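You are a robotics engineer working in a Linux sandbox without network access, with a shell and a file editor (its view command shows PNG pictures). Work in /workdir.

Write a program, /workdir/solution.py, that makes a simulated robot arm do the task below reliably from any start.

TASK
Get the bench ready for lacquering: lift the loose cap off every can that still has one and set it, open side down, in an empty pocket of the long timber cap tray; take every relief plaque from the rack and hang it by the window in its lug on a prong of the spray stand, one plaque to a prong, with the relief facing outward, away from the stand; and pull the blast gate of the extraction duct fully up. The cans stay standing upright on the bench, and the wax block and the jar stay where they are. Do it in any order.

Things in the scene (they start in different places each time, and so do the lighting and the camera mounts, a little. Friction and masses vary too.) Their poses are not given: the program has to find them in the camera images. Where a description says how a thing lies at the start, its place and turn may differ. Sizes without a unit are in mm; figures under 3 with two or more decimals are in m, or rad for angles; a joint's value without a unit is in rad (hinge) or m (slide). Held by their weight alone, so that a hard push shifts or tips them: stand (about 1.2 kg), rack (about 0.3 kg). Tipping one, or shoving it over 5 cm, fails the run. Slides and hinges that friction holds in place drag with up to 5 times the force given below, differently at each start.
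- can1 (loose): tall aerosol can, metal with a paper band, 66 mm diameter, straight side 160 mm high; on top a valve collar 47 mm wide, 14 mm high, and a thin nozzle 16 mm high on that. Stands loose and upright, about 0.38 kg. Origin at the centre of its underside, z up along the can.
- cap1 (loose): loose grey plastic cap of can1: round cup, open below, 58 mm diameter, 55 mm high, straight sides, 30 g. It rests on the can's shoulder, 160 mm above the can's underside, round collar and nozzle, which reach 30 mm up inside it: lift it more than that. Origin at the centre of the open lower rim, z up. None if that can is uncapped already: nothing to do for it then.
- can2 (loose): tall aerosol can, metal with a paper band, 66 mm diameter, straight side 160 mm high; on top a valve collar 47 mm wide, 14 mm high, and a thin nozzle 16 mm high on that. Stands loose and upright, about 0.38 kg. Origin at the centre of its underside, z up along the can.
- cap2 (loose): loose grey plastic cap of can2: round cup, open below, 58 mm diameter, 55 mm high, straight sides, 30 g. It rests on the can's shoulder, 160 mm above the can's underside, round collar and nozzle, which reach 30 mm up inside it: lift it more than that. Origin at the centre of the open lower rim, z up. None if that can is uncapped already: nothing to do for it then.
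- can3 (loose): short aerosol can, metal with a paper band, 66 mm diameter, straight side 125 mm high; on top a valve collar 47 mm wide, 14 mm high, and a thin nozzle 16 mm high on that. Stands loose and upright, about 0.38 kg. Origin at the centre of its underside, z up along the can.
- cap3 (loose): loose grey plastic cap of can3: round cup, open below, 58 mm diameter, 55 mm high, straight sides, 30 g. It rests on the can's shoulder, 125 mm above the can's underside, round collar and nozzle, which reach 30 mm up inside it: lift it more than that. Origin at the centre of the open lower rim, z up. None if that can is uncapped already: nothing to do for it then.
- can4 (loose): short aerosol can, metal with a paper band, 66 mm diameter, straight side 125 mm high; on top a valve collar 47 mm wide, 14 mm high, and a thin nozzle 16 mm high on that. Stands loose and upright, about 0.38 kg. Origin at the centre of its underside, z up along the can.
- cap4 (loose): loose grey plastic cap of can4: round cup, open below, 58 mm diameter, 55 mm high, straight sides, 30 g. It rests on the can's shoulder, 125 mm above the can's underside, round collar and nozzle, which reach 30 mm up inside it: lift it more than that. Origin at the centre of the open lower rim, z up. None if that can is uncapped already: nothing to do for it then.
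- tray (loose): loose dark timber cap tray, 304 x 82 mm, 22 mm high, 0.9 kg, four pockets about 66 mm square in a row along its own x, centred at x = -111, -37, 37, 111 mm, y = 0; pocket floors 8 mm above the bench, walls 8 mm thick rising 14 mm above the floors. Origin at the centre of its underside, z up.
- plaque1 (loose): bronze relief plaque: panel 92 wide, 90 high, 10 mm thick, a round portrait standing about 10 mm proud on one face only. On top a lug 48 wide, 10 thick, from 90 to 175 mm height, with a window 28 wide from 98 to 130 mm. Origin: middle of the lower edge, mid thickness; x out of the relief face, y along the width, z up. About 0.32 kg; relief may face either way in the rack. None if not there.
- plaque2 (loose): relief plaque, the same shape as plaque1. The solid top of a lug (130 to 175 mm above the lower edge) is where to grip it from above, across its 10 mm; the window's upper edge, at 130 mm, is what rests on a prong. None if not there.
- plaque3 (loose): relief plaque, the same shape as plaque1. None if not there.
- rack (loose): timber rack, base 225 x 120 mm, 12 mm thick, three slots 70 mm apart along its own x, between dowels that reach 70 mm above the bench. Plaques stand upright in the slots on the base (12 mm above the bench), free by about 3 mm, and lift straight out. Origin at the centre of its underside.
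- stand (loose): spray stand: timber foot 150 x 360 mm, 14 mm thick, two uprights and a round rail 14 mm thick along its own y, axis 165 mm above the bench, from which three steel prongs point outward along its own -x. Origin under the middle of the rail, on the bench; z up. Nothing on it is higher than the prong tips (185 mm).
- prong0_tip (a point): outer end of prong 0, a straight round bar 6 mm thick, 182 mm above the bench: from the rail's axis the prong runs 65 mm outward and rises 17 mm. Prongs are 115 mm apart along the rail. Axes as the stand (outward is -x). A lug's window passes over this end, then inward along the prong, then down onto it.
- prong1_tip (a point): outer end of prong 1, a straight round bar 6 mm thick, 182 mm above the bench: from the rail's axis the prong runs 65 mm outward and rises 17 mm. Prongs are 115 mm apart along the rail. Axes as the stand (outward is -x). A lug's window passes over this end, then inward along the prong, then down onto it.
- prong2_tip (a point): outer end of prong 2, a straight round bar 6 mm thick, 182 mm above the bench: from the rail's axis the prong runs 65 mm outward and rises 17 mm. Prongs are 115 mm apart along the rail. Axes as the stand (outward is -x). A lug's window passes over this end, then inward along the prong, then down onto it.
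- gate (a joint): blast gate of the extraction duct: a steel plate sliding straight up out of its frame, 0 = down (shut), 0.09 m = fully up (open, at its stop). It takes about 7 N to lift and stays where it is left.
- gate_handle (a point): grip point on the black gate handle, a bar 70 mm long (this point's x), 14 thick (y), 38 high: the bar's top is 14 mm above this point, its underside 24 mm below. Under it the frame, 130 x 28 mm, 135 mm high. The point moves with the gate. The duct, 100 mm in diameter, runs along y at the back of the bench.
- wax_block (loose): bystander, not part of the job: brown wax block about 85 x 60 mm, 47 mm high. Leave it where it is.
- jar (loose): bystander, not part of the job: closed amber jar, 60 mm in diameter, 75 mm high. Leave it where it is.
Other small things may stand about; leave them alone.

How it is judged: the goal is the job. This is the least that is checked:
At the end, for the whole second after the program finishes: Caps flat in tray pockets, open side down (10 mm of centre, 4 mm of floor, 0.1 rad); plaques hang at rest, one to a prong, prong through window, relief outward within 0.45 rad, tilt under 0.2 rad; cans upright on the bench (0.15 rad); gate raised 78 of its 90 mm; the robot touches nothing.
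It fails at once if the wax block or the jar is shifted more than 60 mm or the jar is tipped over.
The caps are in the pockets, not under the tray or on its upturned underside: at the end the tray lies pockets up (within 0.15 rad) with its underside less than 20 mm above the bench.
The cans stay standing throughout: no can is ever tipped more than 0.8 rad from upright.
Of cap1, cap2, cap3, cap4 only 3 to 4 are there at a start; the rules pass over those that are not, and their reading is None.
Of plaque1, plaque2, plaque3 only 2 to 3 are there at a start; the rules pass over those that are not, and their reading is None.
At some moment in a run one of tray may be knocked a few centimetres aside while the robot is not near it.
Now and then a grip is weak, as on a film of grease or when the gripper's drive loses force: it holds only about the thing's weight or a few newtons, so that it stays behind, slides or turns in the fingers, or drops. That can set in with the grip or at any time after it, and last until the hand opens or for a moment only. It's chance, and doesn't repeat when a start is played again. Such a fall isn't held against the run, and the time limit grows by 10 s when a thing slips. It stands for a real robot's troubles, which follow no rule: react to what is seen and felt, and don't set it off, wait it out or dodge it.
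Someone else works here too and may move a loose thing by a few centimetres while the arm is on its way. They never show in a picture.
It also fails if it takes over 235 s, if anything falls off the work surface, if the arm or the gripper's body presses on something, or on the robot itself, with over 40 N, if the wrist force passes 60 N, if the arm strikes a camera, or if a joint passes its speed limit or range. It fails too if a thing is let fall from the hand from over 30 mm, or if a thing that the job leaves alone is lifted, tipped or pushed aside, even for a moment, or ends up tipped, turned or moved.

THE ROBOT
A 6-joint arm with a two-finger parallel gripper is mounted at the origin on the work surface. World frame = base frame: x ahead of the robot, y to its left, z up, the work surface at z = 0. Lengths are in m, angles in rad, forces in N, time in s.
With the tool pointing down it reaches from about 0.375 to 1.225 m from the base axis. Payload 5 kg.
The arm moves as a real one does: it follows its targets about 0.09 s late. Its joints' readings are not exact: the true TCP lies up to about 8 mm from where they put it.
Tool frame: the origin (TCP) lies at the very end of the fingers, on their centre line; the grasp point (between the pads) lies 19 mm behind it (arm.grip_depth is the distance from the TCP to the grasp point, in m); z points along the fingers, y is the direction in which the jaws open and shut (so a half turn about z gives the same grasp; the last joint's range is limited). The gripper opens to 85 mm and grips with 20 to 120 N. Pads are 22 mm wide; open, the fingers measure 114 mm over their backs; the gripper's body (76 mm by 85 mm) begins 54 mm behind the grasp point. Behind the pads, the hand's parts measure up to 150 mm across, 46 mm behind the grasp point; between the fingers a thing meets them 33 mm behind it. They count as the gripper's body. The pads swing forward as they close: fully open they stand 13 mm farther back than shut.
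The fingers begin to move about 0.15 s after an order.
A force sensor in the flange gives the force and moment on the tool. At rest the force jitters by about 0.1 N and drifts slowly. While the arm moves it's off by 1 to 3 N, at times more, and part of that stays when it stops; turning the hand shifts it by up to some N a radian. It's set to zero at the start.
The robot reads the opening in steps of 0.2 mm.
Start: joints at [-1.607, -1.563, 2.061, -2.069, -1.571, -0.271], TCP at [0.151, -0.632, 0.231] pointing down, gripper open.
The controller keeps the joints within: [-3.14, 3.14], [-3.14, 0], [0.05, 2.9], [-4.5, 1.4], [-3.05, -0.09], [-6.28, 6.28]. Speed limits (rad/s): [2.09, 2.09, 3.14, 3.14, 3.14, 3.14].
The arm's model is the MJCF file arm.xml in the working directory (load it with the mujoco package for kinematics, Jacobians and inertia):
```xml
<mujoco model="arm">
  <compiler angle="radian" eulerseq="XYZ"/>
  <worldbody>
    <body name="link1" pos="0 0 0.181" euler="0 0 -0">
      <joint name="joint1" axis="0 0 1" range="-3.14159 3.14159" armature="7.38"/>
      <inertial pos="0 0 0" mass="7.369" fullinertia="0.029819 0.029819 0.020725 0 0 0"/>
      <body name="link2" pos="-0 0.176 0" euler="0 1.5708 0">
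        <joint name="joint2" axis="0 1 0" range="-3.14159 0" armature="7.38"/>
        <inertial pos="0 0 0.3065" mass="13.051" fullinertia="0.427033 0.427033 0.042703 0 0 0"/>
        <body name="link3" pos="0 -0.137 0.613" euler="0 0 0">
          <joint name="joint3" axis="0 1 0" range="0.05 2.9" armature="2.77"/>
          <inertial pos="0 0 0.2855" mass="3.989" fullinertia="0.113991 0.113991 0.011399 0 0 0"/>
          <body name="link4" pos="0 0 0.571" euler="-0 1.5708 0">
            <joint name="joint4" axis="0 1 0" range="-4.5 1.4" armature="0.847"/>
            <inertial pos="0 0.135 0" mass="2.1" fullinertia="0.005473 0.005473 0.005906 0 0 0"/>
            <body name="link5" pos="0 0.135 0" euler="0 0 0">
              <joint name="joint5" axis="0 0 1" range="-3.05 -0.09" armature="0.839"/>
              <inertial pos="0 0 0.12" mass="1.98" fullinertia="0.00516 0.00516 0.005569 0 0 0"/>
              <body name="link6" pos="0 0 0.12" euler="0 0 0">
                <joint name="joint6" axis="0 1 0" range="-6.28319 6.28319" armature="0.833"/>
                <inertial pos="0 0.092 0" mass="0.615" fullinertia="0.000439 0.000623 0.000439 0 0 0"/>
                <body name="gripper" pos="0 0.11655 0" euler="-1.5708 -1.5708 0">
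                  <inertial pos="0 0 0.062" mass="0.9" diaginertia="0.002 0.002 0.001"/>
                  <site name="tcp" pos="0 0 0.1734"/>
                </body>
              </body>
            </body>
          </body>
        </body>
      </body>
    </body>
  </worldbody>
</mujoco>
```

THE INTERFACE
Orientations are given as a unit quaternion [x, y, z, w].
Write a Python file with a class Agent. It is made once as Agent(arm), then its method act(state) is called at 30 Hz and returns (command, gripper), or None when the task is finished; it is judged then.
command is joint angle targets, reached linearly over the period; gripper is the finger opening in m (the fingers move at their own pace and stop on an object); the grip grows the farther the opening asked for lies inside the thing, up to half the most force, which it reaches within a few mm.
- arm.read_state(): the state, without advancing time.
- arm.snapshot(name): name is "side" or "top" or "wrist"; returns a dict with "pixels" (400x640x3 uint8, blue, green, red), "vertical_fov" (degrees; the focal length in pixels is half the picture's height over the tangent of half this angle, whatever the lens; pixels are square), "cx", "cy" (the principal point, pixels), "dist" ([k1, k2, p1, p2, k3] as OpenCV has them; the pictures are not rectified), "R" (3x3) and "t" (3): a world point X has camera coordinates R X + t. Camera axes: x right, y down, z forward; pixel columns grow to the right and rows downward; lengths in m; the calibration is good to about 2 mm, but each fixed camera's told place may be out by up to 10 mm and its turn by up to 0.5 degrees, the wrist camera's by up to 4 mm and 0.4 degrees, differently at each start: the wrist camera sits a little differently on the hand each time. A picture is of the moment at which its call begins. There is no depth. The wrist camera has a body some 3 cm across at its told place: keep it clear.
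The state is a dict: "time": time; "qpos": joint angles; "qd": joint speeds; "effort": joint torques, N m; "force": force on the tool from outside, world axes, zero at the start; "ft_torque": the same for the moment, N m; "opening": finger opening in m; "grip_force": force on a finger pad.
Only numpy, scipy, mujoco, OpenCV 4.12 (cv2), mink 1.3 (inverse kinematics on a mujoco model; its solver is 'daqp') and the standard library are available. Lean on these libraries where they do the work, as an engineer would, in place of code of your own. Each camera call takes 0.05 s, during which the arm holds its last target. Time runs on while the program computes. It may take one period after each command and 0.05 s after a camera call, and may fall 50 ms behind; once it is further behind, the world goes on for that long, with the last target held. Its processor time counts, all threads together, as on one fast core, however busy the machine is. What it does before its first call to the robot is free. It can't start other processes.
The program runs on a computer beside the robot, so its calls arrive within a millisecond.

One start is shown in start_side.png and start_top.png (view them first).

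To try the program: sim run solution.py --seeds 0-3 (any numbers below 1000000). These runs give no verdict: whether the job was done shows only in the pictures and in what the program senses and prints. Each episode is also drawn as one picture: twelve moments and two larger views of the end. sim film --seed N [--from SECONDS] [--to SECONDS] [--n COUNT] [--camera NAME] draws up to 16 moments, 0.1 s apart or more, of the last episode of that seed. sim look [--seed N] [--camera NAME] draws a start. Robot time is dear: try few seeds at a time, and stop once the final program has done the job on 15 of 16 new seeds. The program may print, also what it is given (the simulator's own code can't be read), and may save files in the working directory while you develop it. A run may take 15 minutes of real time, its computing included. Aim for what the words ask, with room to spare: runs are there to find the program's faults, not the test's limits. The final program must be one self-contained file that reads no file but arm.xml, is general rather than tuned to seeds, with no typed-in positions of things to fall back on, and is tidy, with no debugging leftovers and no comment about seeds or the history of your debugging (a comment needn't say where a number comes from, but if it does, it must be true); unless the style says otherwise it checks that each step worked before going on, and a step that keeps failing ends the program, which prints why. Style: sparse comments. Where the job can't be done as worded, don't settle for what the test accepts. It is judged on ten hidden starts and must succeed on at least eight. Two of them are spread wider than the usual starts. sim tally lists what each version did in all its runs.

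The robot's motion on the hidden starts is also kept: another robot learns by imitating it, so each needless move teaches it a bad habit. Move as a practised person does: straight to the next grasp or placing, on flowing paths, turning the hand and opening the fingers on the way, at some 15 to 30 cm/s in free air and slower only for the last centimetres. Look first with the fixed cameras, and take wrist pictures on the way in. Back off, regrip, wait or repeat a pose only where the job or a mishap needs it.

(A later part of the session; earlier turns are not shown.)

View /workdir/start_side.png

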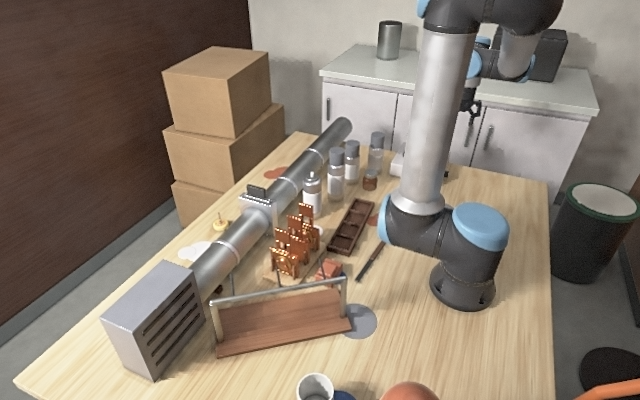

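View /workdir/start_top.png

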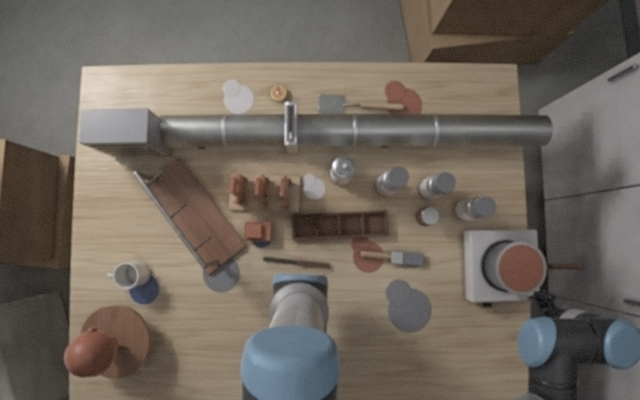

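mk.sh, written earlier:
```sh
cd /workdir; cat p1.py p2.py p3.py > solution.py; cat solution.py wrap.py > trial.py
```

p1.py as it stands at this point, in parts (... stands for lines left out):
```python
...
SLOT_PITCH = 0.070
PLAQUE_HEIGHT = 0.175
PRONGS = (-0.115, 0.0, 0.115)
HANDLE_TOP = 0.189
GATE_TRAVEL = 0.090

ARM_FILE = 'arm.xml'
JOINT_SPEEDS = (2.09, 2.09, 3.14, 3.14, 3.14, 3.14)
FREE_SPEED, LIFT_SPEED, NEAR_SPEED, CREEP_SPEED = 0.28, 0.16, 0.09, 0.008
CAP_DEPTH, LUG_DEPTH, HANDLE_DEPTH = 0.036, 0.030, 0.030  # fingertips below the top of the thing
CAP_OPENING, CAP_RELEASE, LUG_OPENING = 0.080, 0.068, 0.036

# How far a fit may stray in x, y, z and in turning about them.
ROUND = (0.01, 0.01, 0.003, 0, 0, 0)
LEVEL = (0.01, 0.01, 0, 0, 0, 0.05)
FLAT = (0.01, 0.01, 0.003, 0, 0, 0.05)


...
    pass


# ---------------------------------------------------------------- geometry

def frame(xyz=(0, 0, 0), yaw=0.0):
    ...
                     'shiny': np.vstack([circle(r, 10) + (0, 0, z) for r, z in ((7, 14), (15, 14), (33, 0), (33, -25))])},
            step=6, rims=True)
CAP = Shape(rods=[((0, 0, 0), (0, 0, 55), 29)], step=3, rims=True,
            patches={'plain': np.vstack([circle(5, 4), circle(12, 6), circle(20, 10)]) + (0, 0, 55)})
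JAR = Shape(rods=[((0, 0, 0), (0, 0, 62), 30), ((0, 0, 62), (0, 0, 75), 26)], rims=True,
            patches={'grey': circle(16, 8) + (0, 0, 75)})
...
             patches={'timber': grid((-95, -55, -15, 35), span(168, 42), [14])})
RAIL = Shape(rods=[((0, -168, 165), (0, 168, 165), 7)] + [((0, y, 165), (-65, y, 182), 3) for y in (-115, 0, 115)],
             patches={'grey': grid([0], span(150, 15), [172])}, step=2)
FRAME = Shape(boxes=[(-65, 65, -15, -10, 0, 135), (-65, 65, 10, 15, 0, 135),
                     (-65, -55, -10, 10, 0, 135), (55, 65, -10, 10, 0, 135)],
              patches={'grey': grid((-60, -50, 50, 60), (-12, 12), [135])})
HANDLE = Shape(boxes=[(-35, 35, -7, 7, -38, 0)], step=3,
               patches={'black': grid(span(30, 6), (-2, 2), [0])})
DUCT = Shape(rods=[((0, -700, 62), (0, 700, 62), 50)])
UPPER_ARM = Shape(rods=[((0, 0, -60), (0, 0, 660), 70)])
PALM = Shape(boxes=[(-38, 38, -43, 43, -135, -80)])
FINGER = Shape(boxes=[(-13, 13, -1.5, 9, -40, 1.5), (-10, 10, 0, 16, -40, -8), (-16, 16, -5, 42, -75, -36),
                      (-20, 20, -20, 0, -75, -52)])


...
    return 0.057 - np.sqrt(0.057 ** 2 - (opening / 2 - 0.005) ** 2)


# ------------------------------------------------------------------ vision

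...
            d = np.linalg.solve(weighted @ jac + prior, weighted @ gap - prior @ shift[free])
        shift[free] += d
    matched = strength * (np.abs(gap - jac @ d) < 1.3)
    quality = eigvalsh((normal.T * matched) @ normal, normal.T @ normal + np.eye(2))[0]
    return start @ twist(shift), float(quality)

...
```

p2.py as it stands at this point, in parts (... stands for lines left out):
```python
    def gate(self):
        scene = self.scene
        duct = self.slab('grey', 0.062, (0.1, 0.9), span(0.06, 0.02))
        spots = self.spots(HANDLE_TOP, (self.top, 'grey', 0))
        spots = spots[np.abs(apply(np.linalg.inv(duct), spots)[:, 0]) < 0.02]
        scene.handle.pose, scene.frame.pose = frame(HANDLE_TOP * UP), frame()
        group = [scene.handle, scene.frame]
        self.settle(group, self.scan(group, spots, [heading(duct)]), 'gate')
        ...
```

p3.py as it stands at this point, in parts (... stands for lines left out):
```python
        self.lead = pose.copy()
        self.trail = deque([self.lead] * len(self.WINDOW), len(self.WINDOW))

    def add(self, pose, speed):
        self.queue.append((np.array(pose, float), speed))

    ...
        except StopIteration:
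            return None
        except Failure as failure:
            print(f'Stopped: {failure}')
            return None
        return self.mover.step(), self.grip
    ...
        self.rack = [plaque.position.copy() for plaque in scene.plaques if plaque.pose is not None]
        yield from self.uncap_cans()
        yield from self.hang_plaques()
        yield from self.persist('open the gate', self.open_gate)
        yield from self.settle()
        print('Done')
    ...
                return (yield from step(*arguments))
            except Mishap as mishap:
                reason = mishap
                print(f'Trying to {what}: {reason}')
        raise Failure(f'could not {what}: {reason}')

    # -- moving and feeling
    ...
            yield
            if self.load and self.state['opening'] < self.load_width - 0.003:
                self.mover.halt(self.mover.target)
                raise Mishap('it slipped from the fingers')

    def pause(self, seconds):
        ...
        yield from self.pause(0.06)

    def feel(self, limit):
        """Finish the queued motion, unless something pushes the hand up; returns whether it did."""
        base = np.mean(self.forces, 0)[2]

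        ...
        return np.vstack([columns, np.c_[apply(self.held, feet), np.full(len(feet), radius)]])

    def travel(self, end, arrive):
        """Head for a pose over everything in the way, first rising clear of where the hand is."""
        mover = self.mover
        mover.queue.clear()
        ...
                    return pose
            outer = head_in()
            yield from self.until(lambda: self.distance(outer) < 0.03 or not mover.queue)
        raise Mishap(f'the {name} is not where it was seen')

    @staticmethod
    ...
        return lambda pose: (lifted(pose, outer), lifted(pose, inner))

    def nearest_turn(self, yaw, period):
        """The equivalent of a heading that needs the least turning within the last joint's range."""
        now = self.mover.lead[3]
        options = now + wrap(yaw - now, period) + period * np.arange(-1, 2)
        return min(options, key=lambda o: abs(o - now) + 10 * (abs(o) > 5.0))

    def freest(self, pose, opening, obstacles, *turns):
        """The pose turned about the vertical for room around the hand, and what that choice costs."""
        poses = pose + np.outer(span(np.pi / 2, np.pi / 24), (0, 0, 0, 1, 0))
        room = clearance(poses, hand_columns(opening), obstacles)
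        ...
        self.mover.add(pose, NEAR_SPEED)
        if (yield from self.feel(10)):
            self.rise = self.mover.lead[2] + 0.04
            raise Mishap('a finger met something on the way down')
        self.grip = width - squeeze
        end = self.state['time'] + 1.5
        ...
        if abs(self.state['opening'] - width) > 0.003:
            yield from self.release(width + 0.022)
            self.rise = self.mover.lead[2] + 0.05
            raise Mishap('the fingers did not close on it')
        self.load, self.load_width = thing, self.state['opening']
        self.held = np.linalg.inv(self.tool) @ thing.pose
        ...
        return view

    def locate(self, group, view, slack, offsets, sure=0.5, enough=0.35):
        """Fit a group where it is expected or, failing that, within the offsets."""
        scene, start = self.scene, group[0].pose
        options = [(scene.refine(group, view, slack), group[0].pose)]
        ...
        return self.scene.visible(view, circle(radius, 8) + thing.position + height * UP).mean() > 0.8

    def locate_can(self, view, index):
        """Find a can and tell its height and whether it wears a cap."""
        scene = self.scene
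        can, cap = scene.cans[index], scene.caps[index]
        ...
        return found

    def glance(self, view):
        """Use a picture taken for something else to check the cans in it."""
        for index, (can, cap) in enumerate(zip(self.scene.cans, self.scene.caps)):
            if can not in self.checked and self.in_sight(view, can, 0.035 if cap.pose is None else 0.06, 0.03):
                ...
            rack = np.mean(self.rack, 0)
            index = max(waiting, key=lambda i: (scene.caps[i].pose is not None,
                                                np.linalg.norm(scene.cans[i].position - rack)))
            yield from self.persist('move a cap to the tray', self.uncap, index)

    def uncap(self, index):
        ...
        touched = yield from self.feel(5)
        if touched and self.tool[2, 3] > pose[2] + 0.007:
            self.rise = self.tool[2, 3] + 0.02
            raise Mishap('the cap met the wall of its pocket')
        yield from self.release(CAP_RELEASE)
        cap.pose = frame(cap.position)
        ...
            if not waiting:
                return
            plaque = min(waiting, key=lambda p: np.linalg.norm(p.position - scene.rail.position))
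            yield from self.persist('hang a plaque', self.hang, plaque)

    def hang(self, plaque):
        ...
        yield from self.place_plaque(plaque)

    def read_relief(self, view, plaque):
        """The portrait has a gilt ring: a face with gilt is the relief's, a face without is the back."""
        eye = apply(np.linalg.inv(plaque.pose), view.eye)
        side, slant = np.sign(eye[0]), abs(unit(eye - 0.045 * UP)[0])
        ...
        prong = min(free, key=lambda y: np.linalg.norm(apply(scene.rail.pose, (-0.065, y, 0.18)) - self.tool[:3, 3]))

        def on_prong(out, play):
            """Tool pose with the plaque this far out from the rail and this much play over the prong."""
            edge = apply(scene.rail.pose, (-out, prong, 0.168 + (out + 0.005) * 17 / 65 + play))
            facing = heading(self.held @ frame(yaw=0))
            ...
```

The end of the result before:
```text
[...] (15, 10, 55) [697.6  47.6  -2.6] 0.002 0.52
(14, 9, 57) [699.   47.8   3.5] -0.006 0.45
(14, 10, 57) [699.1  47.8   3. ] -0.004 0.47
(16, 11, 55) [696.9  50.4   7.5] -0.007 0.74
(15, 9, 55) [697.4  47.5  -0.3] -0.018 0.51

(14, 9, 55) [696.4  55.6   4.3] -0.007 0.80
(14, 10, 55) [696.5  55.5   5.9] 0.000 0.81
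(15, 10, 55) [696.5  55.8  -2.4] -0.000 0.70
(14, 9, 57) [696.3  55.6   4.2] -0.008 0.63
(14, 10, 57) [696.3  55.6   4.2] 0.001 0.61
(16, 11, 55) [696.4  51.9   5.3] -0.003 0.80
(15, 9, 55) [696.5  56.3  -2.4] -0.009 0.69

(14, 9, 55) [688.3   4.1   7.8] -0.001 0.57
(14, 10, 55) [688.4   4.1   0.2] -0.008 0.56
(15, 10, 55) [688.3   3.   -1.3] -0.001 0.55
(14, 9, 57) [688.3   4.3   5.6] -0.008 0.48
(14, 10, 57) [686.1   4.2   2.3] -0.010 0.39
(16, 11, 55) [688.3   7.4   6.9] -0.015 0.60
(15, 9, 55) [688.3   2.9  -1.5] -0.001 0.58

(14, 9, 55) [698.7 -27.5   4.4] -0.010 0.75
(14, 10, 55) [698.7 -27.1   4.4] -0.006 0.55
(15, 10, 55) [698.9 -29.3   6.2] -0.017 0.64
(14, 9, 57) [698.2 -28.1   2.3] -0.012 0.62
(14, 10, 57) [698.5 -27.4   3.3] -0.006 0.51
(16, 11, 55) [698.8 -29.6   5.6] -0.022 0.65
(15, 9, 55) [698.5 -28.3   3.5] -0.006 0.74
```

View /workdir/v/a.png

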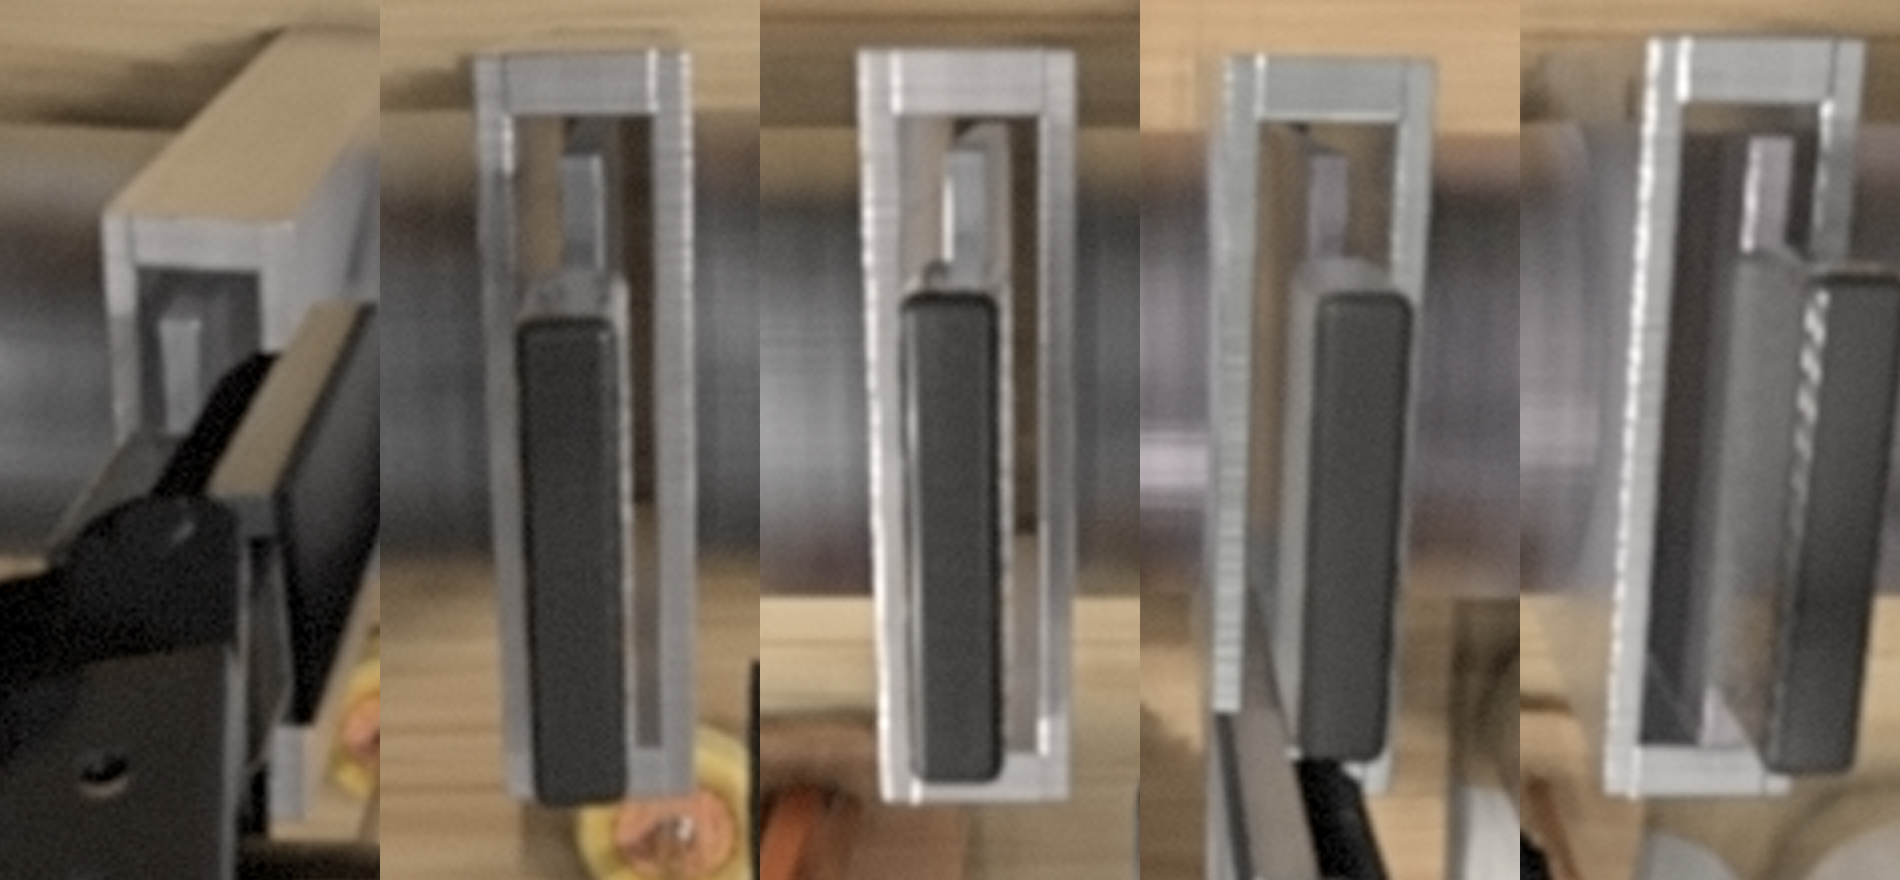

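```bash
cd /workdir; python - <<'E'
s=open('p1.py').read()
def rep(a,b):
    global s
    assert a in s,a
    s=s.replace(a,b)
rep("""[(-65, 65, -15, -10, 0, 135), (-65, 65, 10, 15, 0, 135),
                     (-65, -55, -10, 10, 0, 135), (55, 65, -10, 10, 0, 135)],
              patches={'grey': grid((-60, -50, 50, 60), (-12, 12), [135])})""","""[(-65, 65, -17, -11, 0, 135), (-65, 65, 11, 17, 0, 135),
                     (-65, -55, -11, 11, 0, 135), (55, 65, -11, 11, 0, 135)],
              patches={'grey': grid((-60, -50, 50, 60), (-14, 14), [135])}, step=4)""")
rep("LEVEL = (0.01, 0.01, 0, 0, 0, 0.05)\n","")
rep("HANDLE_TOP = 0.189\nGATE_TRAVEL = 0.090\n","HANDLE_SHUT, HANDLE_OPEN = 0.174, 0.264  # height of the handle's top\n")
rep("""FINGER = Shape(boxes=[(-13, 13, -1.5, 9, -40, 1.5), (-10, 10, 0, 16, -40, -8), (-16, 16, -5, 42, -75, -36),
                      (-20, 20, -20, 0, -75, -52)])""","""FINGER = Shape(boxes=[(-13, 13, 0, 9, -40, 1.5), (-10, 10, 2, 16, -40, -8), (-16, 16, 2, 42, -75, -36)])""")
rep("normal.T @ normal + np.eye(2)","normal.T @ normal + 4 * np.eye(2)")
rep("""patches={'plain': np.vstack([circle(5, 4), circle(12, 6), circle(20, 10)]) + (0, 0, 55)})""","""patches={'plain': np.vstack([circle(5, 5), circle(12, 9), circle(20, 14)]) + (0, 0, 55)})""")
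rep("CAP_OPENING, CAP_RELEASE, LUG_OPENING = 0.080, 0.068, 0.036","CAP_OPENING, CAP_RELEASE, LUG_OPENING = 0.080, 0.068, 0.036\nLIGHT_GRIP, FIRM_GRIP = 20.0, 55.0  # a light grip slides before a jam can overload the wrist")
open('p1.py','w').write(s)

s=open('p2.py').read()
rep("""        spots = self.spots(HANDLE_TOP, (self.top, 'grey', 0))""","""        height = HANDLE_SHUT + 0.012
        spots = self.spots(height, (self.top, 'grey', 0))""")
rep("frame(HANDLE_TOP * UP)","frame(height * UP)")
open('p2.py','w').write(s)

s=open('p3.py').read()
a=s.index("# ----------------------------------------------------------------"+"----- job")
head=s[:a]
head=head.replace("""    def add(self, pose, speed):""","""    def give(self, shift):
        \"\"\"Move the whole of the planned motion sideways.\"\"\"
        shift = np.r_[shift, 0, 0, 0]
        self.lead = self.lead + shift
        self.trail = deque([pose + shift for pose in self.trail], len(self.WINDOW))
        self.queue = deque((pose + shift, speed) for pose, speed in self.queue)

    def add(self, pose, speed):""")
open('p3.py','w').write(head)
E
cat > p4.py <<'E'
# --------------------------------------------------------------------- job

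class Mishap(Exception):
    pass


class Agent:
    """The job is a generator that yields once a control period; the mover runs beside it."""

    def __init__(self, arm):
        self.arm = arm
        self.scene, self.mover = Scene(), Mover()
        self.grip = 0.085
        self.forces = deque(maxlen=10)
        self.load = self.held = self.load_width = self.load_force = None
        self.free_force = None  # while set, the hand gives way sideways
        self.rise = 0.0  # height to reach before moving sideways
        self.level = 0.0  # where the arm's readings put the bench
        self.checked = set()
        self.pockets, self.prongs = {}, {}
        self.relief = {plaque: 0.0 for plaque in self.scene.plaques}
        self.job = self.run()

    def act(self, state):
        self.sense(state)
        self.forces.append(np.array(state['force']))
        try:
            next(self.job)
        except StopIteration:
            return None
        except Failure as failure:
            print(f'Stopped: {failure}')
            return None
        if self.load:
            self.regulate_grip()
        if self.free_force is not None:
            self.mover.give(1e-5 * np.clip(self.forces[-1] - self.free_force, -30, 30)[:2])
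        return self.mover.step(), self.grip

    def sense(self, state):
        self.state = state
        self.tool, self.upper_arm = self.mover.frames(state['qpos'])

    def run(self):
        scene = self.scene
        self.mover.start(self.state['qpos'])
        top, side, self.lens = (View(self.arm.snapshot(name)) for name in ('top', 'side', 'wrist'))
        correction, quality = wrist_correction(self.lens, self.tool, self.state['opening'])
        self.mount = self.lens.extrinsic @ self.tool @ (correction if quality > 0.3 else frame())
        scene.upper_arm.pose = self.upper_arm
        Survey(scene, top, side).everything()
        scene.upper_arm.pose = None
        self.side_tone = side.bench
        yield from self.uncap_cans()
        yield from self.hang_plaques()
        yield from self.persist('open the gate', self.open_gate)
        print('Done')

    def persist(self, what, step, *arguments):
        for _ in range(4):
            try:
                return (yield from step(*arguments))
            except Mishap as mishap:
                reason, self.free_force = mishap, None
                print(f'Trying to {what}: {reason}')
        raise Failure(f'could not {what}: {reason}')

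    # -- moving and feeling

    def regulate_grip(self):
        force, opening = self.state['grip_force'], self.state['opening']
        if force < 5:
            self.grip = self.load_width - 0.005
        else:
            self.grip = max(self.grip, opening - 0.0013) + 2e-6 * (force - self.load_force)

    def until(self, condition):
        while not condition():
            yield
            if self.load and self.state['opening'] < self.load_width - 0.003:
                self.mover.queue.clear()
                self.load.pose, self.load = self.tool @ self.held, None
                raise Mishap('it slipped from the fingers')

    def pause(self, seconds):
        end = self.state['time'] + seconds
        yield from self.until(lambda: self.state['time'] >= end)

    def distance(self, pose):
        return np.linalg.norm(self.tool[:3, 3] - pose[:3])

    def stop(self, back):
        self.mover.halt(np.r_[self.tool[:3, 3] + back * UP, self.mover.target[3:]])

    def feel(self, limit):
        """Finish the queued motion, unless something pushes the hand up; returns whether it did."""
        base = np.mean(self.forces, 0)[2]
        yield from self.until(lambda: self.forces[-1][2] > base + limit or self.mover.resting)
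        touched = self.forces[-1][2] > base + limit
        if touched:
            self.stop(0.0003)
        return touched

    def obstacles(self, *ignored):
        scene, rows = self.scene, []

        def wall(pose, a, b, radius, top):
            rows.append([*apply(pose, [a, b])[:, :2].ravel(), radius, top])

        origin = np.zeros(3)
        for can in scene.cans:
            if can not in ignored:
                wall(can.pose, origin, origin, 0.033, can.position[2])
                wall(can.pose, origin, origin, 0.024, can.position[2] + 0.014)
                wall(can.pose, origin, origin, 0.007, can.position[2] + 0.030)
                if can not in self.checked:
                    wall(can.pose, origin, origin, 0.042, max(CAN_HEIGHTS) + CAP_HEIGHT)
        for thing in scene.caps + scene.plaques:
            if thing.pose is not None and thing is not self.load and thing not in ignored:
                if thing.shape is CAP:
                    wall(thing.pose, origin, origin, 0.029, thing.position[2] + CAP_HEIGHT)
                else:
                    wall(thing.pose, (0, -0.036, 0), (0, 0.036, 0), 0.013, thing.position[2] + 0.09)
                    wall(thing.pose, (0, -0.02, 0), (0, 0.02, 0), 0.006, thing.position[2] + PLAQUE_HEIGHT)
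        if scene.jar.pose is not None:
            wall(scene.jar.pose, origin, origin, 0.033, 0.075)
        wall(scene.duct.pose, (0, -0.8, 0), (0, 0.8, 0), 0.05, 0.115)
        wall(scene.frame.pose, (-0.055, 0, 0), (0.055, 0, 0), 0.02, 0.135)
        wall(scene.handle.pose, (-0.03, 0, 0), (0.03, 0, 0), 0.008, scene.handle.position[2])
        wall(scene.rail.pose, (0, -0.17, 0), (0, 0.17, 0), 0.008, 0.174)
        for y in PRONGS:
            wall(scene.rail.pose, (0, y, 0), (-0.065, y, 0), 0.003, 0.187)
        return np.array(rows)

    def columns(self):
        columns = hand_columns(max(self.grip, self.state['opening']))
        if self.load is None:
            return columns
        if self.load.shape is CAP:
            feet, radius = [(0, 0, 0)], 0.029
        else:
            feet, radius = grid([0], span(0.036, 0.018), [0]), 0.013
        return np.vstack([columns, np.c_[apply(self.held, feet), np.full(len(feet), radius)]])

    def travel(self, end, arrive):
        """Head for a pose over everything in the way, first rising clear of where the hand is."""
        mover = self.mover
        mover.queue.clear()
        climb = max(0, self.rise - mover.lead[2])
        start = lifted(mover.lead, climb)
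        mover.add(start, LIFT_SPEED)
        for pose in arch(start, end, self.columns(), self.obstacles(), min(climb, 0.02), arrive):
            mover.add(pose, min(FREE_SPEED, 0.13 + 2.5 * np.linalg.norm((pose - end)[:3])))

    def approach(self, name, goal, landmarks, look, on_leaving):
        """Travel to the first of the goal's poses and go on slowly to the second, looking twice on the way.

        Returns the goal's poses as last seen, or None if the goal has turned out to need no visit.
        """
        mover = self.mover

        def head_in():
            poses = goal()
            if poses is not None:
                outer, inner = poses[:2]
                self.travel(outer, 0.02 if (outer - inner)[2] > np.linalg.norm((outer - inner)[:2]) else 0)
                mover.add(inner, NEAR_SPEED)
            return poses

        def in_view():
            return (self.distance(poses[0]) < 0.15 and
                    self.scene.visible(self.aim(self.lens), landmarks()).mean() > 0.8)

        poses = head_in()
        yield from on_leaving(head_in)
        yield from self.until(lambda: self.tool[2, 3] > self.rise - 0.003 or not mover.queue)
        self.rise = 0.0
        poses = poses if goal() is not None else None
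        yield from self.until(lambda: poses is None or len(mover.queue) < 6 or in_view())
        if poses is not None and len(mover.queue) >= 6 and (yield from look()):
            poses = head_in()
        for _ in range(4):
            if poses is None:
                return None
            yield from self.until(lambda: len(mover.queue) <= 1)
            yield from self.pause(0.12)
            if (yield from look()):
                fresh = goal()
                if fresh is not None and np.abs((fresh[0] - poses[0]) * (1, 1, 0.5, 0.03, 0.05)).max() < 0.008:
                    mover.queue.clear()
                    mover.add(fresh[1], NEAR_SPEED)
                    return fresh
            poses = head_in()
            yield from self.until(lambda: poses is None or self.distance(poses[0]) < 0.03 or not mover.queue)
        raise Mishap(f'the {name} is not where it was seen')

    def nearest_turn(self, yaw, period):
        """The equivalent of a heading that needs the least turning within the last joint's range."""
        now = self.mover.lead[3]
        options = now + wrap(yaw - now, period) + period * np.arange(-1, 2)
        return min(options, key=lambda o: abs(o - now) + 10 * (abs(o) > 5.0))

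    def freest(self, pose, opening, obstacles, *turns):
        """The pose turned about the vertical for room around the hand, and what that choice costs."""
        poses = pose + np.outer(span(np.pi / 2, np.pi / 24), (0, 0, 0, 1, 0))
        room = clearance(poses, hand_columns(opening), obstacles)
        cost = 150 * np.maximum(0.012 - room, 0) + 15 * np.maximum(0.025 - room, 0)
        cost += np.mean([np.abs(poses[:, 3] - yaw) for yaw in (pose[3], *turns)], 0) / 2
        return poses[cost.argmin()], cost.min()

    def take(self, thing, pose, width):
        """Go down to the grasp and close; a thing that cannot shift is closed on gently, giving way to it."""
        fixed = thing.shape is HANDLE
        self.mover.add(pose, NEAR_SPEED)
        if (yield from self.feel(10)):
            self.rise = self.mover.lead[2] + 0.04
            raise Mishap('a finger met something on the way down')
        if fixed:
            self.free_force = np.mean(self.forces, 0)
            self.grip = width + 0.008
            while self.grip > width - 0.002:
                self.grip -= 0.001
                yield
        self.grip = width - 0.0025
        end = self.state['time'] + 0.8
        yield from self.until(lambda: self.state['time'] > end or
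                              (self.state['grip_force'] > 10 and self.state['opening'] < width + 0.001))
        yield
        if abs(self.state['opening'] - width + 0.0003) > 0.0018:
            yield from self.release(width + 0.022)
            self.rise = self.mover.lead[2] + 0.05
            raise Mishap('the fingers did not close on it')
        self.load, self.load_width = thing, self.state['opening']
        self.load_force = FIRM_GRIP if fixed else LIGHT_GRIP
        self.held = np.linalg.inv(self.tool) @ thing.pose
        self.held[1, 3] = 0
        view = self.look()
        if self.scene.refine([thing], view, self.play(0.003, 0.005)) > 0.3:
            self.held = np.linalg.inv(view.tool) @ thing.pose
        thing.pose = view.tool @ self.held

    def release(self, opening):
        if self.load:
            self.load.pose = self.tool @ self.held
        self.load, self.grip = None, min(opening, 0.085)
        end, enough = self.state['time'] + 1.0, self.state['opening'] + 0.002
        yield from self.until(lambda: self.state['opening'] > enough or self.state['time'] > end)

    # -- looking

    def aim(self, view):
        view.tool = self.tool
        view.extrinsic = self.mount @ np.linalg.inv(self.tool)
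        self.scene.place_hand(self.tool, self.state['opening'])
        if self.load:
            self.load.pose = self.tool @ self.held
        return view

    def look(self):
        self.sense(self.arm.read_state())
        return self.aim(View(self.arm.snapshot('wrist'), self.lens.bench))

    def locate(self, group, view, slack, offsets, sure=0.55, enough=0.35):
        """Fit a group where it is expected or, failing that, within the offsets."""
        scene, start = self.scene, group[0].pose
        options = [(scene.refine(group, view, slack), group[0].pose)]
        yield
        if options[0][0] < sure:
            scene.move(group, start)
            view.edge_map(2.5)
            yield
            scene.search(group, [view], offsets, 2.5)
            yield
            turns = span(0.02, 0.02) if slack[5] else [0]
            scene.search(group, [view], grid(span(0.004, 0.001), span(0.004, 0.001), span(0.003, 0.003), turns), 1.0)
            yield
            options.append((scene.refine(group, view, slack, (3, 2, 2)), group[0].pose))
        quality, pose = max(options, key=lambda option: option[0])
        scene.move(group, pose if quality >= enough else start)
        return quality >= enough

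    def in_sight(self, view, points, share=0.8):
        return self.scene.visible(view, points).mean() > share

    def can_top(self, index):
        height = 0.032 if self.scene.caps[index].pose is None else CAP_HEIGHT
        return circle(0.028, 10) + self.scene.cans[index].position + height * UP

    def locate_can(self, view, index):
        """Find a can and tell its height and whether it wears a cap."""
        scene = self.scene
        can, cap = scene.cans[index], scene.caps[index]
        before = can.pose, cap.pose

        def group():
            return [can] if cap.pose is None else [can, cap]

        def fits(quality):
            if scene.refine(group(), view, ROUND) < quality:
                return False
            lid = apply(can.pose, CAP.patches['plain'])
            lid = lid[scene.visible(view, lid)]
            return len(lid) > 14 and (view.sample(view.colour('plain'), view.project(lid)[None]).mean() > 0.72) == (
                cap.pose is not None)

        found = fits(0.45)
        yield
        if not found:
            options = []
            for height, capped in itertools.product(CAN_HEIGHTS, (True, False)):
                can.pose = frame((*before[0][:2, 3], height + 0.002))
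                cap.pose = can.pose if capped else None
                yield
                score = scene.search(group(), [view], grid(span(0.048, 0.004), span(0.048, 0.004), [0], [0]), 2.5)
                if all(np.linalg.norm((can.position - c.position)[:2]) > 0.05 for c in scene.cans if c is not can):
                    options.append((score, (can.pose, cap.pose)))
            yield
            if options:
                can.pose, cap.pose = best_of(options)
                found = fits(0.35)
        if found:
            self.checked.add(can)
        else:
            can.pose, cap.pose = before
        return found

    def locate_tray(self, view):
        offsets = grid(span(0.045, 0.005), span(0.045, 0.005), [0], span(0.15, 0.05))
        return (yield from self.locate([self.scene.tray, *self.pockets], view, FLAT, offsets, enough=0.4))

    def glance(self, view):
        """Use a picture taken for something else to check the cans in it."""
        for index, can in enumerate(self.scene.cans):
            if can not in self.checked and self.in_sight(view, self.can_top(index)):
                yield from self.locate_can(view, index)

    def play(self, slide, turn):
        """The freedoms that the load has between the fingers."""
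        if self.load.shape is PLAQUE:
            return 0.001, slide, slide, turn, 0.005, 0
        return slide, 0.001, slide, 0, turn, 0

    def check_load(self, view):
        """Measure how the load sits in the fingers; returns how far it has slid down."""
        scene, load = self.scene, self.load
        expected = view.tool @ self.held
        load.pose = expected
        unmoved = scene.refine([load], view, self.play(0.001, 0.005), (3, 2, 2))
        yield
        if unmoved > 0.45:
            return 0.0
        load.pose = expected
        across = [span(0.012, 0.002), [0]][::-1 if load.shape is PLAQUE else 1]
        offsets = grid(*across, np.arange(-0.034, 0.012, 0.002), [0])
        if not (yield from self.locate([load], view, self.play(0.005, 0.1), offsets, 1, max(0.35, unmoved + 0.15))):
            return 0.0
        self.held = np.linalg.inv(view.tool) @ load.pose
        return expected[2, 3] - load.position[2]

    def lifting(self, head_in):
        """While the load comes up: see that it does so with the hand."""
        yield from self.until(lambda: self.tool[2, 3] > self.rise - 0.036 or not self.mover.queue)
        if self.rise:
            slid = yield from self.check_load(self.look())
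            if slid > 0.003:
                self.rise += slid
                head_in()

    def leaving(self, opening):
        def on_leaving(_):
            """Once clear: set the fingers for the next grasp, and see that the last thing stayed put."""
            yield from self.until(lambda: self.tool[2, 3] > self.rise - 0.003 or not self.mover.queue)
            self.grip = opening
            for thing in [*self.pockets, *self.prongs]:
                if thing not in self.checked:
                    if (yield from self.in_pocket(thing) if thing.shape is CAP else self.on_stand(thing)):
                        self.checked.add(thing)
                    else:
                        print('UNVERIFIED')
                        self.checked.add(thing)
        return on_leaving

    # -- caps

    def uncap_cans(self):
        scene = self.scene
        while True:
            waiting = [i for i, (can, cap) in enumerate(zip(scene.cans, scene.caps))
                       if cap not in self.pockets and (cap.pose is not None or can not in self.checked)]
            if not waiting:
                return
            index = max(waiting, key=lambda i: (scene.caps[i].pose is not None,
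                                                np.linalg.norm(scene.cans[i].position - scene.rail.position)))
            yield from self.persist('move a cap to the tray', self.uncap, index)

    def uncap(self, index):
        if self.load is None:
            yield from self.pick_cap(index)
        if self.load:
            yield from self.place_cap(self.load)

    def pick_cap(self, index):
        scene = self.scene
        can, cap = scene.cans[index], scene.caps[index]
        yaw = self.mover.lead[3]
        placing = self.choose_pocket(cap, can.position)[1][3]

        def goal():
            if can in self.checked and cap.pose is None:
                return None
            height = can.position[2] if can in self.checked else max(CAN_HEIGHTS)
            pose = np.r_[can.position[:2], height + CAP_HEIGHT - CAP_DEPTH, yaw, 0]
            return from_above(self.freest(pose, CAP_OPENING, self.obstacles(can, cap), placing)[0], CAP_DEPTH)

        def look():
            view = self.look()
            found = yield from self.locate_can(view, index)
            if len(self.mover.queue) > 5:
                yield from self.glance(view)
            else:
                spare.append(view)
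            return found

        spare = []
        poses = yield from self.approach('can', goal, lambda: self.can_top(index), look, self.leaving(CAP_OPENING))
        if poses is None:
            return
        pose = poses[-1]
        cap.pose = frame(cap.position, pose[3])
        yield from self.take(cap, pose, 0.058)
        self.level = cap.position[2] - min(CAN_HEIGHTS, key=lambda h: abs(h - can.position[2]))
        self.rise = pose[2] + 0.042

    def pocket_floor(self, pocket):
        return np.r_[apply(self.scene.tray.pose, (pocket, 0, 0))[:2], self.level + POCKET_FLOOR]

    def over_pocket(self, pocket, yaw, obstacles):
        pose = np.r_[self.pocket_floor(pocket) + (CAP_HEIGHT - CAP_DEPTH) * UP, yaw, 0]
        return self.freest(pose, CAP_RELEASE, obstacles)

    def choose_pocket(self, cap, source):
        free = [x for x in POCKETS if x not in self.pockets.values()]
        obstacles = self.obstacles(cap)
        options = [self.over_pocket(x, self.mover.lead[3], obstacles) for x in free]
        sources = [source] + [c.position for c in self.scene.caps
                              if c is not cap and c.pose is not None and c not in self.pockets]
        costs = [[cost + 20 * np.sum((pose[:2] - s[:2]) ** 2) for pose, cost in options] for s in sources[:len(free)]]
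        best = linear_sum_assignment(costs)[1][0]
        return free[best], options[best][0]

    def place_cap(self, cap):
        pocket, first = self.choose_pocket(cap, self.tool[:3, 3])

        def goal():
            pose = self.over_pocket(pocket, first[3], self.obstacles())[0]
            pose[:3] += self.pocket_floor(pocket) - (tool_frame(pose) @ self.held)[:3, 3]
            return from_above(pose, 0.017)

        def look():
            view = self.look()
            yield from self.check_load(view)
            found = yield from self.locate_tray(view)
            if len(self.mover.queue) > 5:
                yield from self.glance(view)
            return found

        def rim():
            return apply(self.scene.tray.pose, grid(span(0.05, 0.025) + 0.6 * pocket, (-0.041, 0.041), [0.022]))

        pose = (yield from self.approach('tray', goal, rim, look, self.lifting))[-1]
        self.mover.add(lifted(pose, 0.0015), 0.06)
        self.mover.add(lifted(pose, -0.003), CREEP_SPEED)
        touched = yield from self.feel(5)
        if touched and self.tool[2, 3] > pose[2] + 0.007:
            self.rise = self.tool[2, 3] + 0.02
            raise Mishap('the cap met the wall of its pocket')
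        yield from self.release(CAP_RELEASE)
        cap.pose = frame(cap.position)
        self.pockets[cap] = pocket
        self.rise = cap.position[2] + CAP_HEIGHT + 0.012

    def in_pocket(self, cap):
        view = self.look()
        found = yield from self.locate([cap], view, ROUND, grid(span(0.008, 0.002), span(0.008, 0.002), [0], [0]), 0.4)
        return found and np.abs(cap.position - self.pocket_floor(self.pockets[cap])).max() < 0.008

    # -- plaques

    def racked(self):
        return [p for p in self.scene.plaques if p.pose is not None and p not in self.prongs]

    def hang_plaques(self):
        while self.racked():
            plaque = min(self.racked(), key=lambda p: np.linalg.norm(p.position - self.scene.rail.position))
            yield from self.persist('hang a plaque', self.hang, plaque)

    def hang(self, plaque):
        if self.load is None:
            yield from self.pick_plaque(plaque)
        yield from self.place_plaque(plaque)

    def read_relief(self, view, plaque):
        """The portrait has a gilt ring: a face with gilt is the relief's, a face without is the back."""
        eye = apply(np.linalg.inv(plaque.pose), view.eye)
        side, slant = np.sign(eye[0]), abs(unit(eye - 0.045 * UP)[0])
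        ring = np.vstack([circle(r, 24) for r in (0.021, 0.025, 0.029)])[:, [2, 0, 1]] + (0.007 * side, 0, 0.046)
        ring = apply(plaque.pose, ring)
        ring = ring[self.scene.visible(view, ring)]
        if len(ring) > 20 and slant > 0.1:
            red, yellow = (view.sample(tone, view.project(ring)[None])[0] for tone in view.tones[:2])
            gilt = np.mean((yellow > red) & (yellow > 0.3))
            self.relief[plaque] += side * np.clip(8 * gilt - 1, -1, 2) * min(slant, 0.3) * len(ring) / 72
            print('gilt', self.scene.plaques.index(plaque), int(side), round(slant, 2), len(ring), round(gilt, 2))

    def pick_plaque(self, plaque):
        def lug_top(each=plaque):
            return apply(each.pose, grid((-0.005, 0.005), span(0.024, 0.012), [PLAQUE_HEIGHT]))

        def goal():
            grasp = apply(plaque.pose, (0, 0, PLAQUE_HEIGHT - LUG_DEPTH))
            return from_above(np.r_[grasp, self.nearest_turn(heading(plaque.pose) + np.pi / 2, np.pi), 0], LUG_DEPTH)

        def look():
            view = self.look()
            offsets = grid(span(0.032, 0.004), span(0.04, 0.004), [0], span(0.16, 0.08))
            others = [p for p in self.racked() if p is not plaque and len(self.mover.queue) > 5]
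            seen = []
            for each in [plaque] + others:
                if self.in_sight(view, lug_top(each), 0.5) and (yield from self.locate([each], view, FLAT, offsets)):
                    seen.append(each)
            for each in seen:
                self.read_relief(view, each)
            return plaque in seen

        pose = (yield from self.approach('plaque', goal, lug_top, look, self.leaving(LUG_OPENING)))[-1]
        if self.relief[plaque] < 0:
            plaque.pose = plaque.pose @ frame(yaw=np.pi)
            self.relief[plaque] *= -1
        yield from self.take(plaque, pose, 0.010)
        self.level = plaque.position[2] - RACK_FLOOR
        self.rise = pose[2] + 0.068

    def place_plaque(self, plaque):
        scene = self.scene
        free = [y for y in PRONGS if y not in self.prongs.values()]
        prong = min(free, key=lambda y: np.linalg.norm(apply(scene.rail.pose, (-0.065, y, 0.18)) - self.tool[:3, 3]))

        def on_prong(out, play):
            """Tool pose with the plaque this far out from the rail and this much play over the prong."""
            edge = apply(scene.rail.pose, (-out, prong, 0))
            edge[2] = self.level + 0.168 + (out + 0.005) * 17 / 65 + play
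            yaw = heading(scene.rail.pose) + np.pi + np.sign(heading(self.held)) * np.pi / 2
            pose = np.r_[0, 0, 0, self.nearest_turn(yaw, 2 * np.pi), 0]
            pose[:3] = edge - apply(tool_frame(pose) @ self.held, (0, 0, 0.130))
            return pose

        def bar():
            return apply(scene.rail.pose, along(np.array([-0.01, prong, 0.171]), np.array([-0.065, prong, 0.185]), 0.006)[0])

        def look():
            view = self.look()
            yield from self.check_load(view)
            offsets = grid(span(0.04, 0.004), span(0.04, 0.004), [0], span(0.08, 0.04))
            found = yield from self.locate([scene.rail], view, FLAT, offsets, 0.7, 0.4)
            scene.foot.pose = scene.rail.pose
            return found

        yield from self.approach('stand', lambda: (on_prong(0.112, 0.013), on_prong(0.082, 0.013)), bar, look,
                                 self.lifting)
        self.mover.add(on_prong(0.022, 0.012), NEAR_SPEED)
        self.mover.add(on_prong(0.016, 0.002), 0.04)
        self.mover.add(on_prong(0.016, -0.006), CREEP_SPEED)
        yield from self.until(lambda: len(self.mover.queue) <= 1)
        yield from self.feel(3.5)
        yield from self.release(0.028)
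        self.prongs[plaque] = prong
        self.rise = self.mover.lead[2] + LUG_DEPTH + 0.012

    def on_stand(self, plaque):
        view = View(self.arm.snapshot('side'), self.side_tone)
        yield
        return True

    # -- gate

    def locate_handle(self, view):
        scene = self.scene
        if not (yield from self.locate([scene.frame], view, (0.01, 0.01, 0.003, 0, 0, 0.02),
                                       grid(span(0.02, 0.002), span(0.02, 0.002), [0.003], [0]))):
            return False
        scene.handle.pose = scene.frame.pose @ frame((scene.handle.position[2] - scene.frame.position[2]) * UP)
        heights = np.arange(HANDLE_SHUT - 0.006, HANDLE_OPEN + 0.008, 0.002) - scene.handle.position[2]
        return (yield from self.locate([scene.handle], view, (0.001, 0.002, 0.005, 0, 0, 0),
                                       grid([0], span(0.002, 0.002), heights, [0]), enough=0.3))

    def open_gate(self):
        scene, mover = self.scene, self.mover
        handle = scene.handle

        def goal():
            pose = np.r_[handle.position - HANDLE_DEPTH * UP, self.nearest_turn(heading(handle.pose), np.pi), 0]
            return from_above(pose, HANDLE_DEPTH)

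        def top():
            return apply(handle.pose, grid(span(0.035, 0.01), (-0.007, 0.007), [0]))

        poses = yield from self.approach('gate', goal, top, lambda: self.locate_handle(self.look()), self.leaving(0.03))
        yield from self.take(handle, poses[-1], 0.014)
        travel = HANDLE_OPEN + scene.frame.position[2] - handle.position[2]
        end = lifted(mover.lead, travel)
        pulls = []

        def stopped(margin):
            pulls.append(self.free_force[2] - self.forces[-1][2])
            return mover.resting or pulls[-1] > 48 or (len(pulls) > 20 and pulls[-1] > np.median(pulls[10:]) + margin)

        mover.add(lifted(end, -min(travel, 0.012)), 0.09)
        mover.add(lifted(end, -min(travel, 0.005)), 0.025)
        yield from self.until(lambda: stopped(8) or not mover.queue)
        if not mover.queue:
            drag = np.median(pulls[len(pulls) // 2:])
            mover.add(lifted(mover.lead, 0.025), np.interp(drag, (15, 35), (0.009, 0.004)))
            yield from self.until(lambda: stopped(5))
        self.stop(-0.0005)
        self.free_force = None
        yield from self.release(0.03)
        mover.add(lifted(mover.lead, HANDLE_DEPTH + 0.025), LIFT_SPEED)
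        yield from self.until(lambda: mover.resting)
        found = yield from self.locate_handle(self.look())
        print('gate', found, handle.position[2] - scene.frame.position[2])
E
cat >> p3.py <<'E'
def from_above(pose, depth):
    """Where to slow down, where to wait if still unsure, and the pose itself."""
    return lifted(pose, depth + 0.04), lifted(pose, depth + 0.005), pose


E
sed -i 's/p3.py >/p3.py p4.py >/' mk.sh; sh mk.sh; time sim run trial.py --seeds 0-3
```

```text
seed 0: ran (34.4 s, 2.3 s of it while the program computed)
  peaks (forces smoothed over 0.04 s; joint_speed as a share of its limit): {'wrist_N': 36.78, 'joint_speed': 0.58}
  printed:
    log 5d53
     24.88 Trying to hang a plaque: it slipped from the fingers
     25.87 gilt 1 1 0.26 72 0.61
     28.07 Trying to hang a plaque: the plaque is not where it was seen
     28.32 gilt 1 1 0.29 72 0.61
     28.32 gilt 2 1 0.12 72 0.42
     30.58 Trying to hang a plaque: the plaque is not where it was seen
     30.83 gilt 1 1 0.29 72 0.6
     30.83 gilt 2 1 0.12 72 0.42
     33.10 Trying to hang a plaque: the plaque is not where it was seen
     33.10 Stopped: could not hang a plaque: the plaque is not where it was seen
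    relief [0.0, 1.69, 0.48]
seed 1: ran (53.62 s, 1.78 s of it while the program computed)
  peaks (forces smoothed over 0.04 s; joint_speed as a share of its limit): {'wrist_N': 12.18, 'joint_speed': 0.57}; upsets: ['tray knocked at 33.3 s']
  printed:
    log 858a
     29.60 Trying to hang a plaque: it slipped from the fingers
     32.10 Trying to hang a plaque: the plaque is not where it was seen
     32.42 gilt 0 1 0.34 72 0.0
     40.57 gilt 0 1 0.35 72 0.0
     43.22 Trying to hang a plaque: it slipped from the fingers
     46.42 Trying to hang a plaque: the fingers did not close on it
     49.25 Trying to hang a plaque: the fingers did not close on it
     52.32 Trying to hang a plaque: the fingers did not close on it
     52.32 Stopped: could not hang a plaque: the fingers did not close on it
    relief [0.6, 0.0, 0.0]
seed 2: ran (59.02 s, 1.35 s of it while the program computed)
  peaks (forces smoothed over 0.04 s; joint_speed as a share of its limit): {'wrist_N': 29.75, 'joint_speed': 0.56}; upsets: ['tray was moved 19 mm at 6.2 s', 'tray knocked at 39.5 s']
  printed:
    log 69bf
     24.50 Trying to move a cap to the tray: the can is not where it was seen
     28.23 gilt 0 -1 0.24 72 0.0
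     28.23 gilt 1 1 0.17 72 0.33
     44.10 gilt 1 1 0.4 72 0.0
     57.72 gate True 0.25468375518286096
     57.72 Done
    relief [0.24, 0.02, 0.0]
seed 3: ran (51.5 s, 1.32 s of it while the program computed)
  peaks (forces smoothed over 0.04 s; joint_speed as a share of its limit): {'wrist_N': 32.61, 'joint_speed': 0.57}; upsets: ['tray was moved 25 mm at 6.4 s', 'tray knocked at 32.6 s']
  printed:
    log e91e
     29.47 gilt 0 -1 0.28 72 0.0
     50.20 gate True 0.26311433061255496
     50.20 Done
    relief [0.28, 0.0, 0.0]
seed 0 drawn, picture: /workdir/pics/film_22_0.png
seed 1 drawn, picture: /workdir/pics/film_22_1.png
seed 2 drawn, picture: /workdir/pics/film_22_2.png
seed 3 drawn, picture: /workdir/pics/film_22_3.png
4 run

real	3m5.764s
user	0m0.046s
sys	0m0.012s
```

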